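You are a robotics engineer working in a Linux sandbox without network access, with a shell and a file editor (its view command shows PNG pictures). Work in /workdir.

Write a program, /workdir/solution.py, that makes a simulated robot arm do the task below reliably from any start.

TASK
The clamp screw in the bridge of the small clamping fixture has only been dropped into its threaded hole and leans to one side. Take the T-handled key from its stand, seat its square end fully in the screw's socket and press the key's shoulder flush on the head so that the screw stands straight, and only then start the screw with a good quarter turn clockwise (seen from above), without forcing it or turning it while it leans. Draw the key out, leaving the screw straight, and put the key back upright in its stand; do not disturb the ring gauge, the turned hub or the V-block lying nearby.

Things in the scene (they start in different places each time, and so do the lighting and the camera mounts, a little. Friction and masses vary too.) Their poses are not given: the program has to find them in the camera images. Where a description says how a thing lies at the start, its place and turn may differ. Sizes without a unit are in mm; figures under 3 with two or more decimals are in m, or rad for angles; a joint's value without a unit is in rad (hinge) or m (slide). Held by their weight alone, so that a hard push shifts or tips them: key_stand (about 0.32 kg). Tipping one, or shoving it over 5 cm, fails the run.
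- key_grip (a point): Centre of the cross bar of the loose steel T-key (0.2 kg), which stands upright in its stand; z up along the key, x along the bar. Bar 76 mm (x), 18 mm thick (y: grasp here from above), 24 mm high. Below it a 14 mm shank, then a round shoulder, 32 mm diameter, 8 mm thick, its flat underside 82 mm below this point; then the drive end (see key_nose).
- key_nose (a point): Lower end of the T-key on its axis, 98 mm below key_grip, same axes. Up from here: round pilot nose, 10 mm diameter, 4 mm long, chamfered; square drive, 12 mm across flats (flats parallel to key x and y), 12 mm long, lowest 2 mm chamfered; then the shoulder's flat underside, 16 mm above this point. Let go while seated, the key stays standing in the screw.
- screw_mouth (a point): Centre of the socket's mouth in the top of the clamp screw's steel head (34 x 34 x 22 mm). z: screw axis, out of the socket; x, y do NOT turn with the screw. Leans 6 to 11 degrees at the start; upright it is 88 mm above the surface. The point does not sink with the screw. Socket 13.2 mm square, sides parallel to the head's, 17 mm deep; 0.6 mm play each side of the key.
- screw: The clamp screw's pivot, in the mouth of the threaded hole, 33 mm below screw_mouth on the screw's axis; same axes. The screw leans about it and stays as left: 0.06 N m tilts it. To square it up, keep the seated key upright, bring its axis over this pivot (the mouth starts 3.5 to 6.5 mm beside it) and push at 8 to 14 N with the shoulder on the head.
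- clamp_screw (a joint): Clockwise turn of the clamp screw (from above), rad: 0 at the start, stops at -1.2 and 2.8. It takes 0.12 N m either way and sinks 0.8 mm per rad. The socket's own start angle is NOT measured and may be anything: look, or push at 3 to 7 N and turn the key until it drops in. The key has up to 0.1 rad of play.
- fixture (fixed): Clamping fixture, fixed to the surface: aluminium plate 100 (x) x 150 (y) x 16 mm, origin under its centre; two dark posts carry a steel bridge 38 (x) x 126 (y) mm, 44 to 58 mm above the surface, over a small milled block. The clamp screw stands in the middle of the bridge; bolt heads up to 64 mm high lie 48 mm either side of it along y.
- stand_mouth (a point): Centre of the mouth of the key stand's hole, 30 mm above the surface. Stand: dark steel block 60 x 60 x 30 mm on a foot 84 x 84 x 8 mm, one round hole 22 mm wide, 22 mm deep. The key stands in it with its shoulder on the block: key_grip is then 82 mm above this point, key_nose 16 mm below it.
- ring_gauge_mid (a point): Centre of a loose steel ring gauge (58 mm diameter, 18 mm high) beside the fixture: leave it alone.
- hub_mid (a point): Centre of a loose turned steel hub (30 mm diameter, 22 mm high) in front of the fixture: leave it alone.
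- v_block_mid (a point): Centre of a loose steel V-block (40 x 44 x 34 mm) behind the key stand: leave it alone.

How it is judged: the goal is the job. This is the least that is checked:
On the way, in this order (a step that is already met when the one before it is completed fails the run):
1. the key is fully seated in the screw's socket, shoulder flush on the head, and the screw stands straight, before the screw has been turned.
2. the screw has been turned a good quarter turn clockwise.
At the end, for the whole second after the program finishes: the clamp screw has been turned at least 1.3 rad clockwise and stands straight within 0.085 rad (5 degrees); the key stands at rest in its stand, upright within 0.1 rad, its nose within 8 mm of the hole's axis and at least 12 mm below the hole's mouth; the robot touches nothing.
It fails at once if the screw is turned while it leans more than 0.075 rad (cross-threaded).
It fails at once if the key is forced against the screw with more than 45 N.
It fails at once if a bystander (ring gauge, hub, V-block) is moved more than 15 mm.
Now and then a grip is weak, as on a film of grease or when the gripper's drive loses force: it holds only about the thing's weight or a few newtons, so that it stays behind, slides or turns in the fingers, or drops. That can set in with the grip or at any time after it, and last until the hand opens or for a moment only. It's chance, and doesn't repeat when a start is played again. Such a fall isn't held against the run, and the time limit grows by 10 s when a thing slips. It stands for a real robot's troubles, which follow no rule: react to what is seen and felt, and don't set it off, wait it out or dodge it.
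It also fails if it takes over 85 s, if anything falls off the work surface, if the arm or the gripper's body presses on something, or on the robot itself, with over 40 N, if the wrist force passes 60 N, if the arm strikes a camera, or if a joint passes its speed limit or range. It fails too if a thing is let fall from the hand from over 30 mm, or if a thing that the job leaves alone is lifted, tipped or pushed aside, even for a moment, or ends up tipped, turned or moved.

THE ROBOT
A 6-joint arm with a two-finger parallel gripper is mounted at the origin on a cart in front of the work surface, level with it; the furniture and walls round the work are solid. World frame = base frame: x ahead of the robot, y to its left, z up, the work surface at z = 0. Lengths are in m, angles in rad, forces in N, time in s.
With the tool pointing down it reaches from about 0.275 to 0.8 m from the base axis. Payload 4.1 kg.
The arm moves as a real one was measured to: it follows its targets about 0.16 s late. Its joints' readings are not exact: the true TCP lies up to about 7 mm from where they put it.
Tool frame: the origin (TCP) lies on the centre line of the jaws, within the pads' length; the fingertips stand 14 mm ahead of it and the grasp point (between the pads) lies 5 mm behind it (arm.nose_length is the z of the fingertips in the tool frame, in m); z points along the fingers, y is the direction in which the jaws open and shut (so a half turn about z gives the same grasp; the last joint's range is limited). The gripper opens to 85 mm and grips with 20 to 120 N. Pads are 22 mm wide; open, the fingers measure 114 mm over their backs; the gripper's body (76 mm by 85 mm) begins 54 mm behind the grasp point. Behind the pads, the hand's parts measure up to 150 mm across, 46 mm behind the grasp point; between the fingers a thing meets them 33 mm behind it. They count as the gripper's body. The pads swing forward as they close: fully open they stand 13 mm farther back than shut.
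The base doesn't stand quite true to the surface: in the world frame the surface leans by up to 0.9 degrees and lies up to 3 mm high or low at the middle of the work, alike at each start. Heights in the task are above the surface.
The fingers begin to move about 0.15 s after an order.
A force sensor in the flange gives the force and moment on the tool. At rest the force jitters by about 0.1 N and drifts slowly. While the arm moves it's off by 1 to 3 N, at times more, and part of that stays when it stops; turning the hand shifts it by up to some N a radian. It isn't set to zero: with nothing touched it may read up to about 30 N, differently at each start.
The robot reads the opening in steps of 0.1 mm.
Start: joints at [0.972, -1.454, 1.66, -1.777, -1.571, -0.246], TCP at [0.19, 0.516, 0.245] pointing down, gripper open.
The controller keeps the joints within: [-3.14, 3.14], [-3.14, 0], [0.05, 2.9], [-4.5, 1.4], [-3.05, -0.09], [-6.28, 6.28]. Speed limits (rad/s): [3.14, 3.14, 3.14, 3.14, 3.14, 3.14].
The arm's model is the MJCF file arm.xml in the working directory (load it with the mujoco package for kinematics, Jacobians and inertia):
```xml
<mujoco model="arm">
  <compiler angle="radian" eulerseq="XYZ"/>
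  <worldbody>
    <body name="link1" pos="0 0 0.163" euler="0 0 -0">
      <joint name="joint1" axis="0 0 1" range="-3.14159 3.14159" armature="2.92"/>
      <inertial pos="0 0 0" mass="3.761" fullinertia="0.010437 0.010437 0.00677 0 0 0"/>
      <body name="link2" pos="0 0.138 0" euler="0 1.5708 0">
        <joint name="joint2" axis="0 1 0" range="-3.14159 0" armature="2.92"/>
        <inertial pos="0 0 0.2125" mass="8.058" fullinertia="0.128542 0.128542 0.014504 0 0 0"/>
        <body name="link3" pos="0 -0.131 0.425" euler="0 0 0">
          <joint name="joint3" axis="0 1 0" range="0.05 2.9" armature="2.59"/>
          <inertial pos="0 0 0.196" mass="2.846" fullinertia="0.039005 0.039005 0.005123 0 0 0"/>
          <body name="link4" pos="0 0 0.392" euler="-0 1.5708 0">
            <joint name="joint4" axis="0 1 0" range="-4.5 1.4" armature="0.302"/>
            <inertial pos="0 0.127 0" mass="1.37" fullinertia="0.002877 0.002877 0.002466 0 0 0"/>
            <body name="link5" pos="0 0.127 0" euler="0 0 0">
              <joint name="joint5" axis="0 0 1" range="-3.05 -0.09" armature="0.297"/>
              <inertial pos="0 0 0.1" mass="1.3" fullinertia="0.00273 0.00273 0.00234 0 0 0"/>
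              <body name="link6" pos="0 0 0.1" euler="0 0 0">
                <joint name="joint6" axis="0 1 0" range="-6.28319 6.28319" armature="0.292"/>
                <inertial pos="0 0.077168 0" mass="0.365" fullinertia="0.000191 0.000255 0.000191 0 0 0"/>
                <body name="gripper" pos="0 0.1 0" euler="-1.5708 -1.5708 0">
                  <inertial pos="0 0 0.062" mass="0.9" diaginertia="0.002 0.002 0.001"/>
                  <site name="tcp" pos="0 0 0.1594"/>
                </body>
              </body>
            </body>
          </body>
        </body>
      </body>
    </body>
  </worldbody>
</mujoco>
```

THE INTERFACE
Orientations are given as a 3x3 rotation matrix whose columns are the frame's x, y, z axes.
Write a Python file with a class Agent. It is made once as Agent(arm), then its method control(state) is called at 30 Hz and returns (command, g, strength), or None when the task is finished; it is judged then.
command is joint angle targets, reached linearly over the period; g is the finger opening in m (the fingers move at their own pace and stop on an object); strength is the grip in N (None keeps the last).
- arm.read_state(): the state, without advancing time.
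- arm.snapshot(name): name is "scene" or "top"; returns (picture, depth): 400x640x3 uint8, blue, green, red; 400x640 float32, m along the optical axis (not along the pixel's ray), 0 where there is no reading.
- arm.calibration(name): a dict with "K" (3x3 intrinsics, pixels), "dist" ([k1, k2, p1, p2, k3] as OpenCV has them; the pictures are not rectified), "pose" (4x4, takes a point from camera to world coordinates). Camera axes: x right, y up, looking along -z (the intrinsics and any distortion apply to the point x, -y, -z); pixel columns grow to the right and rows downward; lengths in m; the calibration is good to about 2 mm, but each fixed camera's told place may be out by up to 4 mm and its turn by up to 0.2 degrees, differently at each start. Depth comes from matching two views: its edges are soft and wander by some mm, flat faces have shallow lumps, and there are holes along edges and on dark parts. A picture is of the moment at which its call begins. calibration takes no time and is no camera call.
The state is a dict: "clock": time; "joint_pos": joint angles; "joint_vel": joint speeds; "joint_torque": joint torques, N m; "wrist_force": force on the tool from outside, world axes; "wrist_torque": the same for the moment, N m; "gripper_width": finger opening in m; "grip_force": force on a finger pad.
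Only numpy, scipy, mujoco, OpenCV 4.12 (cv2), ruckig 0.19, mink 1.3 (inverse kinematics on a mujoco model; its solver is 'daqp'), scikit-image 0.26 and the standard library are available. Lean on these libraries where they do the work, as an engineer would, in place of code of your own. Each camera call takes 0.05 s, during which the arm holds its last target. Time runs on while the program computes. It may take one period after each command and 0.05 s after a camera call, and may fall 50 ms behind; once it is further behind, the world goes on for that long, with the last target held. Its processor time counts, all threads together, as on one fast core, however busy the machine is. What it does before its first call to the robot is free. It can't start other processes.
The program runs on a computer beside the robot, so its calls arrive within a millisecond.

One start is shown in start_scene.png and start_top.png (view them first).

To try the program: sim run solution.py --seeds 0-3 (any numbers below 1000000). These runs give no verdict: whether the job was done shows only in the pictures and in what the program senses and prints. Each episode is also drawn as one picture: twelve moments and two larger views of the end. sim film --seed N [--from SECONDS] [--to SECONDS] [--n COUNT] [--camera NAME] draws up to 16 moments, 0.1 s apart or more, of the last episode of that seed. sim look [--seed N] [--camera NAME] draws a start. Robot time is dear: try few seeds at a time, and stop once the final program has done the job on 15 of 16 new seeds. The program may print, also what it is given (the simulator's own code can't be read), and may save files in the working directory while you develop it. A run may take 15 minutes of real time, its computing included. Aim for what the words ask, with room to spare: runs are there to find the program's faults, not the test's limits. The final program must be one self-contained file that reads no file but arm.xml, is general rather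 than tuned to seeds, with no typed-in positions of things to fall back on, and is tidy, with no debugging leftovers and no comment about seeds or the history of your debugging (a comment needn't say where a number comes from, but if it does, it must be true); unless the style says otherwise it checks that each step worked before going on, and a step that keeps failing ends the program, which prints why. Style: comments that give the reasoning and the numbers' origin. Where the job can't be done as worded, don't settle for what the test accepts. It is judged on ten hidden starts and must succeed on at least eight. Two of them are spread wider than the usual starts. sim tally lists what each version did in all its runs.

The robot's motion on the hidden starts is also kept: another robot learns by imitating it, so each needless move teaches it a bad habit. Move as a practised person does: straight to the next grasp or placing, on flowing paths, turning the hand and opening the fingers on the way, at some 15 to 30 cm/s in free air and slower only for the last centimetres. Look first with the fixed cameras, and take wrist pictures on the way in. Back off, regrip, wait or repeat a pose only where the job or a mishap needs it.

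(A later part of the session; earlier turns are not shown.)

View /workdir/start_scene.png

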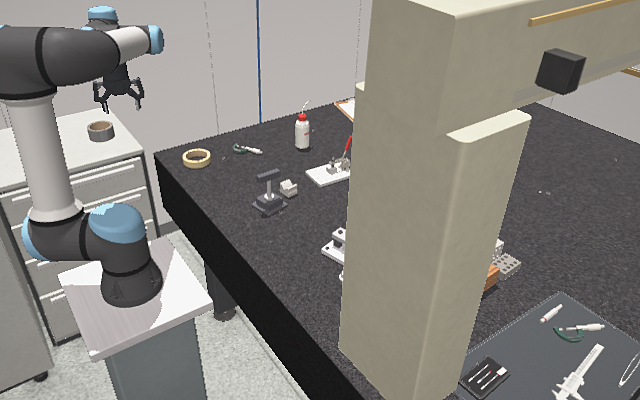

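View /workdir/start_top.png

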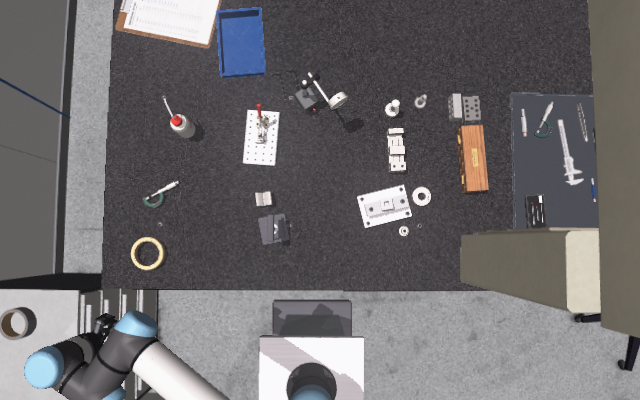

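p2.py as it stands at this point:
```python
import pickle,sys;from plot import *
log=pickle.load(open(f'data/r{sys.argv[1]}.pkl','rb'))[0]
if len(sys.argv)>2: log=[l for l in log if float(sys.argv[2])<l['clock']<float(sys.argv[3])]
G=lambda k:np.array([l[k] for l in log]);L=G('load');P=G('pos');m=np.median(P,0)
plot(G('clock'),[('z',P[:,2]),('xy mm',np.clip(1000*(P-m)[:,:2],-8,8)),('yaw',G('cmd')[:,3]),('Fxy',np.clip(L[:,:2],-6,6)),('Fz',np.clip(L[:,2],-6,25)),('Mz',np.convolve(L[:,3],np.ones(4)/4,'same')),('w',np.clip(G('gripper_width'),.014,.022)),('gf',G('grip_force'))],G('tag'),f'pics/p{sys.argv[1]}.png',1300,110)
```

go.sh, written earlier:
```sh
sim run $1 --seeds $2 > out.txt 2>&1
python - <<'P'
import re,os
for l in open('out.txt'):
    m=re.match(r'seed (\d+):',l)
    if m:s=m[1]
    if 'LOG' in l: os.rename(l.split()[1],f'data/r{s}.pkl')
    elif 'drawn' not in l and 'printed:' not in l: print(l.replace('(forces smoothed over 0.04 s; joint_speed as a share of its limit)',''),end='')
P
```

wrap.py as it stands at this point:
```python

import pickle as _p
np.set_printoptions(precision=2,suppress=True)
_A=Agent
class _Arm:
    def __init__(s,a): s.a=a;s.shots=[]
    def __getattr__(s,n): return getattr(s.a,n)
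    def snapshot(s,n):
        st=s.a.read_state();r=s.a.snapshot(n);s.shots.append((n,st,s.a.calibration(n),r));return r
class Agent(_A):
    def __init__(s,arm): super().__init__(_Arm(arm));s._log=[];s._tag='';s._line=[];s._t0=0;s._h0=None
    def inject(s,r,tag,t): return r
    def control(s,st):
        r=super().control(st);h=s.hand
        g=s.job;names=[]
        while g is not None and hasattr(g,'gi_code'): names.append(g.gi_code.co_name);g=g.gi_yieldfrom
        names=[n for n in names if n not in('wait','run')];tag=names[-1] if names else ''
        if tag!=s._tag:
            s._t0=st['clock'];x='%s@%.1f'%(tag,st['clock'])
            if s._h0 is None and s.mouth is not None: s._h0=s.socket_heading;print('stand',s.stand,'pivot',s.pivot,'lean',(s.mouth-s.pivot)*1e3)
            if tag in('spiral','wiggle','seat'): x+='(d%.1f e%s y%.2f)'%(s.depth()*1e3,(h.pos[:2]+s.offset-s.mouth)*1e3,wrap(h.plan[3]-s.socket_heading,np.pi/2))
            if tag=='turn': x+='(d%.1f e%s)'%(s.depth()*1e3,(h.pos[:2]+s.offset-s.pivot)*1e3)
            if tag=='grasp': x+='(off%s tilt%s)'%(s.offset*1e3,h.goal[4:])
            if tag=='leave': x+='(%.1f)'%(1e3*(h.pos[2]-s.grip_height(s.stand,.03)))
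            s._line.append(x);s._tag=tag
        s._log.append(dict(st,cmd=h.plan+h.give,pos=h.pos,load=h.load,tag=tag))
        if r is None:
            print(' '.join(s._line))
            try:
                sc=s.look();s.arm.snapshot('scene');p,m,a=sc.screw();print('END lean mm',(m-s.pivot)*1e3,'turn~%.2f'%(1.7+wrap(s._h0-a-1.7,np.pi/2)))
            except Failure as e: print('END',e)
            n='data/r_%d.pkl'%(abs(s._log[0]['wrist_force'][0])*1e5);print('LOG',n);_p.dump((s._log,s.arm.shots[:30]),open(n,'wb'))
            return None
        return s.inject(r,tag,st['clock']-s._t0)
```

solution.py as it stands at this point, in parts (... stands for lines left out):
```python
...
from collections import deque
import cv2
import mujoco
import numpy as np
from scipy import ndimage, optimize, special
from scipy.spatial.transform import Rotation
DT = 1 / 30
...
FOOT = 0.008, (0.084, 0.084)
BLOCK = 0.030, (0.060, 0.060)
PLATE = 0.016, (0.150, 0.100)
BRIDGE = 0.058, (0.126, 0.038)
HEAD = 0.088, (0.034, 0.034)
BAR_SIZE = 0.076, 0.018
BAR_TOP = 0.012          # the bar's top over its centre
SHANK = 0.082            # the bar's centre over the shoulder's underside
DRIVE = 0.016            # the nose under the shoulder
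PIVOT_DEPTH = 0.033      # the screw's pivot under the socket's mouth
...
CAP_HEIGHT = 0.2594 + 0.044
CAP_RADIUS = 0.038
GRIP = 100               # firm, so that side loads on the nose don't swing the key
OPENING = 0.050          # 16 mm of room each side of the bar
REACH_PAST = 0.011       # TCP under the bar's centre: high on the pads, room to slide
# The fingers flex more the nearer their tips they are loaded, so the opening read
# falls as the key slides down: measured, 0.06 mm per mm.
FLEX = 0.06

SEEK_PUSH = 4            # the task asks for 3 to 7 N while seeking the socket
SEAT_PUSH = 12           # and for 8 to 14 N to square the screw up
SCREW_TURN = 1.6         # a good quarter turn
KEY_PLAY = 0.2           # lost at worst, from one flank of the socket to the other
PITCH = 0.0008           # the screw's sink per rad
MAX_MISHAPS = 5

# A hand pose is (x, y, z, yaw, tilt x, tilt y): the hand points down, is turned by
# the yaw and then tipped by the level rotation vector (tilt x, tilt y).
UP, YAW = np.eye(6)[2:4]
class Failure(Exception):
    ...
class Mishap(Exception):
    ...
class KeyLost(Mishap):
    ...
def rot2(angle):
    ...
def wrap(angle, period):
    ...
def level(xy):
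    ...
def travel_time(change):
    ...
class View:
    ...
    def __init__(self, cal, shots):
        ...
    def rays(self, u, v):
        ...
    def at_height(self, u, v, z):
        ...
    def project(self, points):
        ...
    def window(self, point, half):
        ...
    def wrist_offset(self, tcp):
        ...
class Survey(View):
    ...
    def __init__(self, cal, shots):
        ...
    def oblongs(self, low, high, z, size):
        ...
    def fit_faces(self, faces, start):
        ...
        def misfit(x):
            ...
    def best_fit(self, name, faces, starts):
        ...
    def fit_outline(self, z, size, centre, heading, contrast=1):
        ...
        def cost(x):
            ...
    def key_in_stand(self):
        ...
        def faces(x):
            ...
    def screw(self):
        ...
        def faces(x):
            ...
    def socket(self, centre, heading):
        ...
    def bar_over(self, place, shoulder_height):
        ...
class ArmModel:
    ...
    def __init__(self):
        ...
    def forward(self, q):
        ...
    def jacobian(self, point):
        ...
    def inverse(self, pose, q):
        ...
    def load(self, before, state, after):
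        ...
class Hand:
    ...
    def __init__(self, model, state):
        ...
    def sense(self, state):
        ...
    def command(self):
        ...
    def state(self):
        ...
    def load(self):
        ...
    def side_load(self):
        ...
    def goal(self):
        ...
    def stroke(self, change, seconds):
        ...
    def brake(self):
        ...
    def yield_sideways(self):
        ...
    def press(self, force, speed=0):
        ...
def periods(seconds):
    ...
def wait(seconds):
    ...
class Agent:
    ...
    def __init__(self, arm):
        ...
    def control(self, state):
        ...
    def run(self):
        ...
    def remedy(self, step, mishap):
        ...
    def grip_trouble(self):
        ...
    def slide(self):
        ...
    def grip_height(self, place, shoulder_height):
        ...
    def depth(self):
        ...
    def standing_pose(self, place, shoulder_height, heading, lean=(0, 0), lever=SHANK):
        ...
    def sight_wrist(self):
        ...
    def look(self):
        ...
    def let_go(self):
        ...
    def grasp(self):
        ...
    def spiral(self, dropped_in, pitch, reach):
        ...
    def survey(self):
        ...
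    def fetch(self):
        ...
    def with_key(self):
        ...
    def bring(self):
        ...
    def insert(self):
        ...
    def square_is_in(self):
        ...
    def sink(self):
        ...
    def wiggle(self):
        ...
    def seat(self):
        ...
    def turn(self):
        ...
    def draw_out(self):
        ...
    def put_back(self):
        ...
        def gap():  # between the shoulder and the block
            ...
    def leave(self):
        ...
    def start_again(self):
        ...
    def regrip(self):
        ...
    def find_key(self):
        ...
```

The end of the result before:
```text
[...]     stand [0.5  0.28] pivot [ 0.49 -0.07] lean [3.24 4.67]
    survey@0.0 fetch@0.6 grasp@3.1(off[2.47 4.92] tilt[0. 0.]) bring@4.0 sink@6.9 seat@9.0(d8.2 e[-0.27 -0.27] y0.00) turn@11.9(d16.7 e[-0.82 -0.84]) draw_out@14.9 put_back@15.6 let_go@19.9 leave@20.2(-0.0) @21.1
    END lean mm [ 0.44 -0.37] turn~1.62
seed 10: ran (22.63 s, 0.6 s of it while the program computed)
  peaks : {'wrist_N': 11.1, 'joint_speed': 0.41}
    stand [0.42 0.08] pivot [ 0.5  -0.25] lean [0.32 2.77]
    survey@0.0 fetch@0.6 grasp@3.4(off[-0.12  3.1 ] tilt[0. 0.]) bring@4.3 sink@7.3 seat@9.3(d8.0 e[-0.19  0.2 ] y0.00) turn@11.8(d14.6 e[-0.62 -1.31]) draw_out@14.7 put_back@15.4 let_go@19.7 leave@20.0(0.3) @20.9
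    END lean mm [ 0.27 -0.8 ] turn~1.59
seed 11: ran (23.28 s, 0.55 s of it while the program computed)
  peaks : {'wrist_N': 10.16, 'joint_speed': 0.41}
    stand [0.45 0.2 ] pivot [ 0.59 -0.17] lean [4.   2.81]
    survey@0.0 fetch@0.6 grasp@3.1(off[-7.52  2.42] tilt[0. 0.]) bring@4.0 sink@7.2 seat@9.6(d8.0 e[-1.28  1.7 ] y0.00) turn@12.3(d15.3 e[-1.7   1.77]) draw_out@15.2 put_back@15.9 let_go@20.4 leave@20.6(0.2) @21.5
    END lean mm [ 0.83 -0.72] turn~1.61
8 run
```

```bash
cd /workdir; sed -i 's/^SCREW_TURN = 1.6 /SCREW_TURN = 1.7 /' solution.py
cat > mk.sh <<'E'
cat solution.py wrap.py > $1; cat >> $1 <<P
_sc=Survey.screw;_n=[0]
def _screw(s):
    p,m,a=_sc(s);_n[0]+=1
    return (p+np.array($2),m+np.array($2),a+$3) if _n[0]==1 else (p,m,a)
Survey.screw=_screw
P
E
sed -i "s/(m-s.pivot)\*1e3,'turn/(m-p)*1e3,'turn/" wrap.py
bash mk.sh t1.py [0,0] 0.22; bash go.sh t1.py 12-13; bash mk.sh t2.py [-.004,.003] 0; bash go.sh t2.py 14-15;  bash mk.sh t3.py [.003,-.003] -0.3; bash go.sh t3.py 16-17; cat solution.py wrap.py > t.py; bash go.sh t.py 1
```

```text
seed 12: ran (29.29 s, 0.59 s of it while the program computed)
  peaks : {'wrist_N': 10.76, 'joint_speed': 0.41}
    stand [0.37 0.26] pivot [ 0.54 -0.1 ] lean [5.73 2.81]
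    survey@0.0 fetch@0.6 grasp@2.8(off[-1.83  4.43] tilt[0. 0.]) bring@3.7 sink@6.9 wiggle@9.0(d5.6 e[-1.09  0.14] y0.01) seat@13.2(d8.0 e[-2.6  -0.24] y-0.06) turn@17.7(d15.7 e[-2.26 -0.11]) draw_out@20.8 put_back@21.5 let_go@26.3 leave@26.6(0.2) @27.5
    END lean mm [0.51 0.12] turn~1.78
seed 13: ran (27.65 s, 0.62 s of it while the program computed)
  peaks : {'wrist_N': 11.59, 'joint_speed': 0.41}
    stand [0.39 0.27] pivot [ 0.59 -0.09] lean [5.51 2.53]
    survey@0.0 fetch@0.6 grasp@2.9(off[-1.22  3.25] tilt[0. 0.]) bring@3.8 sink@7.0 wiggle@9.3(d6.6 e[-0.27  0.11] y0.01) seat@12.9(d8.0 e[-1.16 -0.46] y-0.07) turn@16.1(d15.3 e[0.88 0.67]) draw_out@19.1 put_back@19.9 let_go@24.7 leave@25.0(0.2) @25.9
    END lean mm [ 0.21 -0.18] turn~1.78
2 run
seed 14: ran (27.24 s, 0.54 s of it while the program computed)
  peaks : {'wrist_N': 11.35, 'joint_speed': 0.42}
    stand [0.48 0.25] pivot [0.61 0.01] lean [-4.83  2.34]
    4.0 s, bring: the key slipped in the fingers
    survey@0.0 fetch@0.6 grasp@3.1(off[-5.04  7.12] tilt[0. 0.]) bring@4.0 put_back@4.0 start_again@5.2 let_go@5.2 regrip@5.5 grasp@5.8(off[-5.04  7.12] tilt[0. 0.]) bring@6.7 sink@9.4 spiral@10.8(d1.7 e[-0.13 -0.08] y0.00) sink@12.4 seat@13.8(d8.1 e[ 1.47 -3.54] y0.00) turn@16.5(d16.0 e[ 2.98 -3.31]) draw_out@19.6 put_back@20.3 let_go@24.3 leave@24.6(0.2) @25.5
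    END lean mm [ 0.67 -0.35] turn~1.73
seed 15: ran (23.67 s, 0.54 s of it while the program computed)
  peaks : {'wrist_N': 10.47, 'joint_speed': 0.42}
    stand [0.45 0.18] pivot [ 0.49 -0.13] lean [4.6  1.79]
    survey@0.0 fetch@0.6 grasp@3.1(off[-3.79  5.96] tilt[0. 0.]) bring@4.0 sink@7.0 seat@10.3(d8.1 e[ 3.14 -1.06] y-0.00) turn@12.8(d15.3 e[ 3.54 -1.56]) draw_out@15.9 put_back@16.6 let_go@20.7 leave@21.0(0.2) @21.9
    END lean mm [ 0.46 -0.89] turn~1.72
2 run
seed 16: ran (34.0 s, 0.6 s of it while the program computed)
  peaks : {'wrist_N': 10.08, 'joint_speed': 0.41}
    stand [0.41 0.17] pivot [ 0.64 -0.07] lean [0.74 4.82]
    4.1 s, bring: the key slipped in the fingers
    survey@0.0 fetch@0.6 grasp@3.1(off[-3.72  0.09] tilt[0. 0.]) bring@4.0 put_back@4.1 start_again@5.0 let_go@5.1 regrip@5.4 grasp@5.7(off[-3.72  0.09] tilt[0. 0.]) bring@6.6 sink@9.5 spiral@10.5(d-0.3 e[-0.07  0.03] y0.00) sink@12.2 wiggle@12.7(d4.0 e[-2.82 -0.98] y0.01) seat@19.5(d8.0 e[-4.99  0.43] y0.07) turn@23.0(d16.1 e[-4.82  3.32]) draw_out@26.1 put_back@26.8 let_go@31.0 leave@31.3(0.3) @32.2
    END lean mm [ 0.14 -0.04] turn~1.62
seed 17: ran (30.72 s, 0.62 s of it while the program computed)
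  peaks : {'wrist_N': 10.48, 'joint_speed': 0.44}
    stand [0.43 0.29] pivot [ 0.51 -0.16] lean [4.01 2.67]
    3.8 s, grasp: no firm hold, gripping again
    survey@0.0 fetch@0.6 grasp@2.9(off[-5.62  2.97] tilt[0. 0.]) let_go@3.8 grasp@4.1(off[-5.62  2.97] tilt[0. 0.]) bring@5.0 sink@8.4 spiral@9.5(d0.4 e[0.07 0.16] y-0.00) sink@13.5 wiggle@14.2(d4.9 e[-3.55  3.69] y0.01) seat@16.4(d8.1 e[-4.59  2.57] y0.17) turn@19.0(d16.2 e[-4.28  4.5 ]) draw_out@22.1 put_back@22.8 let_go@27.8 leave@28.1(0.0) @28.9
    END lean mm [ 0.94 -0.62] turn~1.53
2 run
seed 1: ran (22.31 s, 0.57 s of it while the program computed)
  peaks : {'wrist_N': 10.93, 'joint_speed': 0.41}
    stand [0.48 0.09] pivot [ 0.6  -0.05] lean [1.09 3.77]
    survey@0.0 fetch@0.6 grasp@3.5(off[-3.3   6.41] tilt[0. 0.]) bring@4.4 sink@6.9 seat@9.1(d8.1 e[-1.54 -0.8 ] y0.00) turn@11.8(d15.3 e[-1.95 -1.92]) draw_out@14.9 put_back@15.6 let_go@19.4 leave@19.7(0.2) @20.5
    END lean mm [ 0.67 -0.68] turn~1.73
1 run
```

```bash
cd /workdir; python p2.py 12 7 22; python p2.py 16 9 27; python - <<'E'
import pickle,numpy as np
np.set_printoptions(precision=2,suppress=True,linewidth=200)
for i in (14,16,17,15,12):
    log=pickle.load(open(f'data/r{i}.pkl','rb'))[0];t0=[l['clock'] for l in log if l['tag']=='grasp'][0]
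    L=[l for l in log if t0+.6<l['clock']<t0+(2.1 if i in(14,16) else 1.3)]
    print(i);print(np.array([l['gripper_width'] for l in L])*1e3);print(np.array([l['grip_force'] for l in L]));print(np.array([l['load'][2] for l in L]))
E
```

View /workdir/pics/p12.png

View /workdir/pics/p16.png

```text
14
[17.37 16.85 16.85 16.85 16.85 16.85 16.85 16.85 17.16 17.26 17.37 17.37 17.37 17.37 17.37 17.37 17.37 17.37 17.37 17.37 17.37 17.37 17.37 17.37 17.37 17.37 17.37 17.37 17.37 17.37 17.37 17.37 17.37
 17.37 17.37 17.37 17.37 17.37 17.37 17.37 17.37 17.37 17.37 17.37 17.37]
[58.04 98.07 97.87 97.87 97.87 97.87 97.87 97.87 73.23 62.59 59.91 59.22 59.02 58.95 58.93 58.92 58.92 58.92 58.92 58.92 58.92 58.92 58.92 58.92 58.91 58.91 58.91 58.91 58.91 58.91 58.91 58.91 58.91
 58.91 58.92 58.91 58.91 58.91 58.92 59.05 58.99 58.94 58.91 58.92 58.91]
[ 1.21  4.37  5.46  2.37  2.34  2.15  2.24  2.37  2.01 -0.01  0.86  1.24  0.86 -0.12  0.03 -0.48 -0.41 -0.41 -0.65 -0.51 -0.59 -0.51 -0.56 -0.68 -0.52 -0.51 -0.5  -0.6  -0.61 -0.55 -0.58 -0.53 -0.65
 -0.55 -0.54 -0.57 -0.66 -0.54 -0.6  -0.16  1.04  2.63  4.02  5.24  5.61]
16
[17.37 16.85 16.85 16.85 16.85 16.85 16.85 16.85 16.85 17.68 17.78 17.78 17.78 17.78 17.78 17.78 17.78 17.78 17.78 17.78 17.78 17.78 17.78 17.78 17.78 16.85 16.85 16.85 16.85 16.85 16.85 16.85 16.85
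 16.85 16.85 16.85 16.85 16.85 16.85 16.85 16.85 16.85 16.85 16.85]
[58.06 97.91 97.73 97.73 97.73 97.73 97.73 97.73 97.73 29.67 18.86 16.51 15.85 15.67 15.62 15.61 15.6  15.6  15.59 15.59 15.59 15.59 15.59 15.59 15.59 97.89 97.95 97.95 97.95 97.95 97.95 97.95 97.95
 97.95 97.95 97.95 97.95 97.95 97.96 97.97 97.98 97.99 98.03 98.07]
[ 1.92  5.15  7.26  3.45  3.45  3.54  3.4   3.32  3.29  2.72 -0.6   1.05  0.87  0.92  0.85  0.8   0.89  0.7   0.76  0.92  0.65  0.94  0.74  0.7   0.78  2.31  7.37  2.87  2.43  2.72  2.55  2.65  2.71
  2.85  2.83  2.71  2.66  2.56  2.98  3.33  4.03  4.19  4.84  5.04]
17
[17.37 16.95 16.95 16.95 16.95 16.95 17.37 17.78 17.78 17.89 17.89 17.89 17.89 19.24 23.82 28.7  33.59 38.58 43.58 48.46]
[58.64 97.97 97.76 97.77 97.66 97.66 52.9  20.27 15.01 13.75 13.4  13.3  13.28  0.    0.    0.    0.    0.    0.    0.  ]
[ 0.3   3.77  4.62  2.04  2.08  1.92  2.23 -1.02  0.36 -0.02  0.13 -0.11  0.04  0.07 -0.08  0.12  0.14 -0.03 -0.03  0.01]
15
[17.37 16.85 16.85 16.85 16.85 16.85 16.85 16.85 16.85 16.85 16.85 16.85 16.85 16.85 16.85 16.85 16.85 16.85 16.85 16.85]
[57.74 97.76 97.57 97.56 97.56 97.56 97.56 97.56 97.56 97.56 97.56 97.55 97.44 97.15 97.17 97.17 97.17 97.17 97.17 97.17]
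[ 2.72  5.24  6.51  3.02  3.25  3.31  3.13  3.1   3.27  3.26  3.15  3.11  2.82  1.21 -1.34 -1.98 -1.92 -1.95 -1.82 -1.78]
12
[17.37 16.95 16.95 16.95 16.95 16.95 16.95 16.95 16.95 16.95 16.95 16.95 16.95 16.95 16.95 16.95 16.95 16.95 16.95 16.95]
[58.55 97.83 97.64 97.64 97.64 97.64 97.64 97.64 97.64 97.64 97.64 97.63 97.37 97.35 97.36 97.37 97.37 97.37 97.37 97.37]
[ 0.42  5.11  6.05  2.27  2.78  2.55  2.43  2.72  2.62  2.64  2.84  2.44  2.08  0.46 -1.99 -2.07 -2.11 -2.11 -2.01 -2.15]
```

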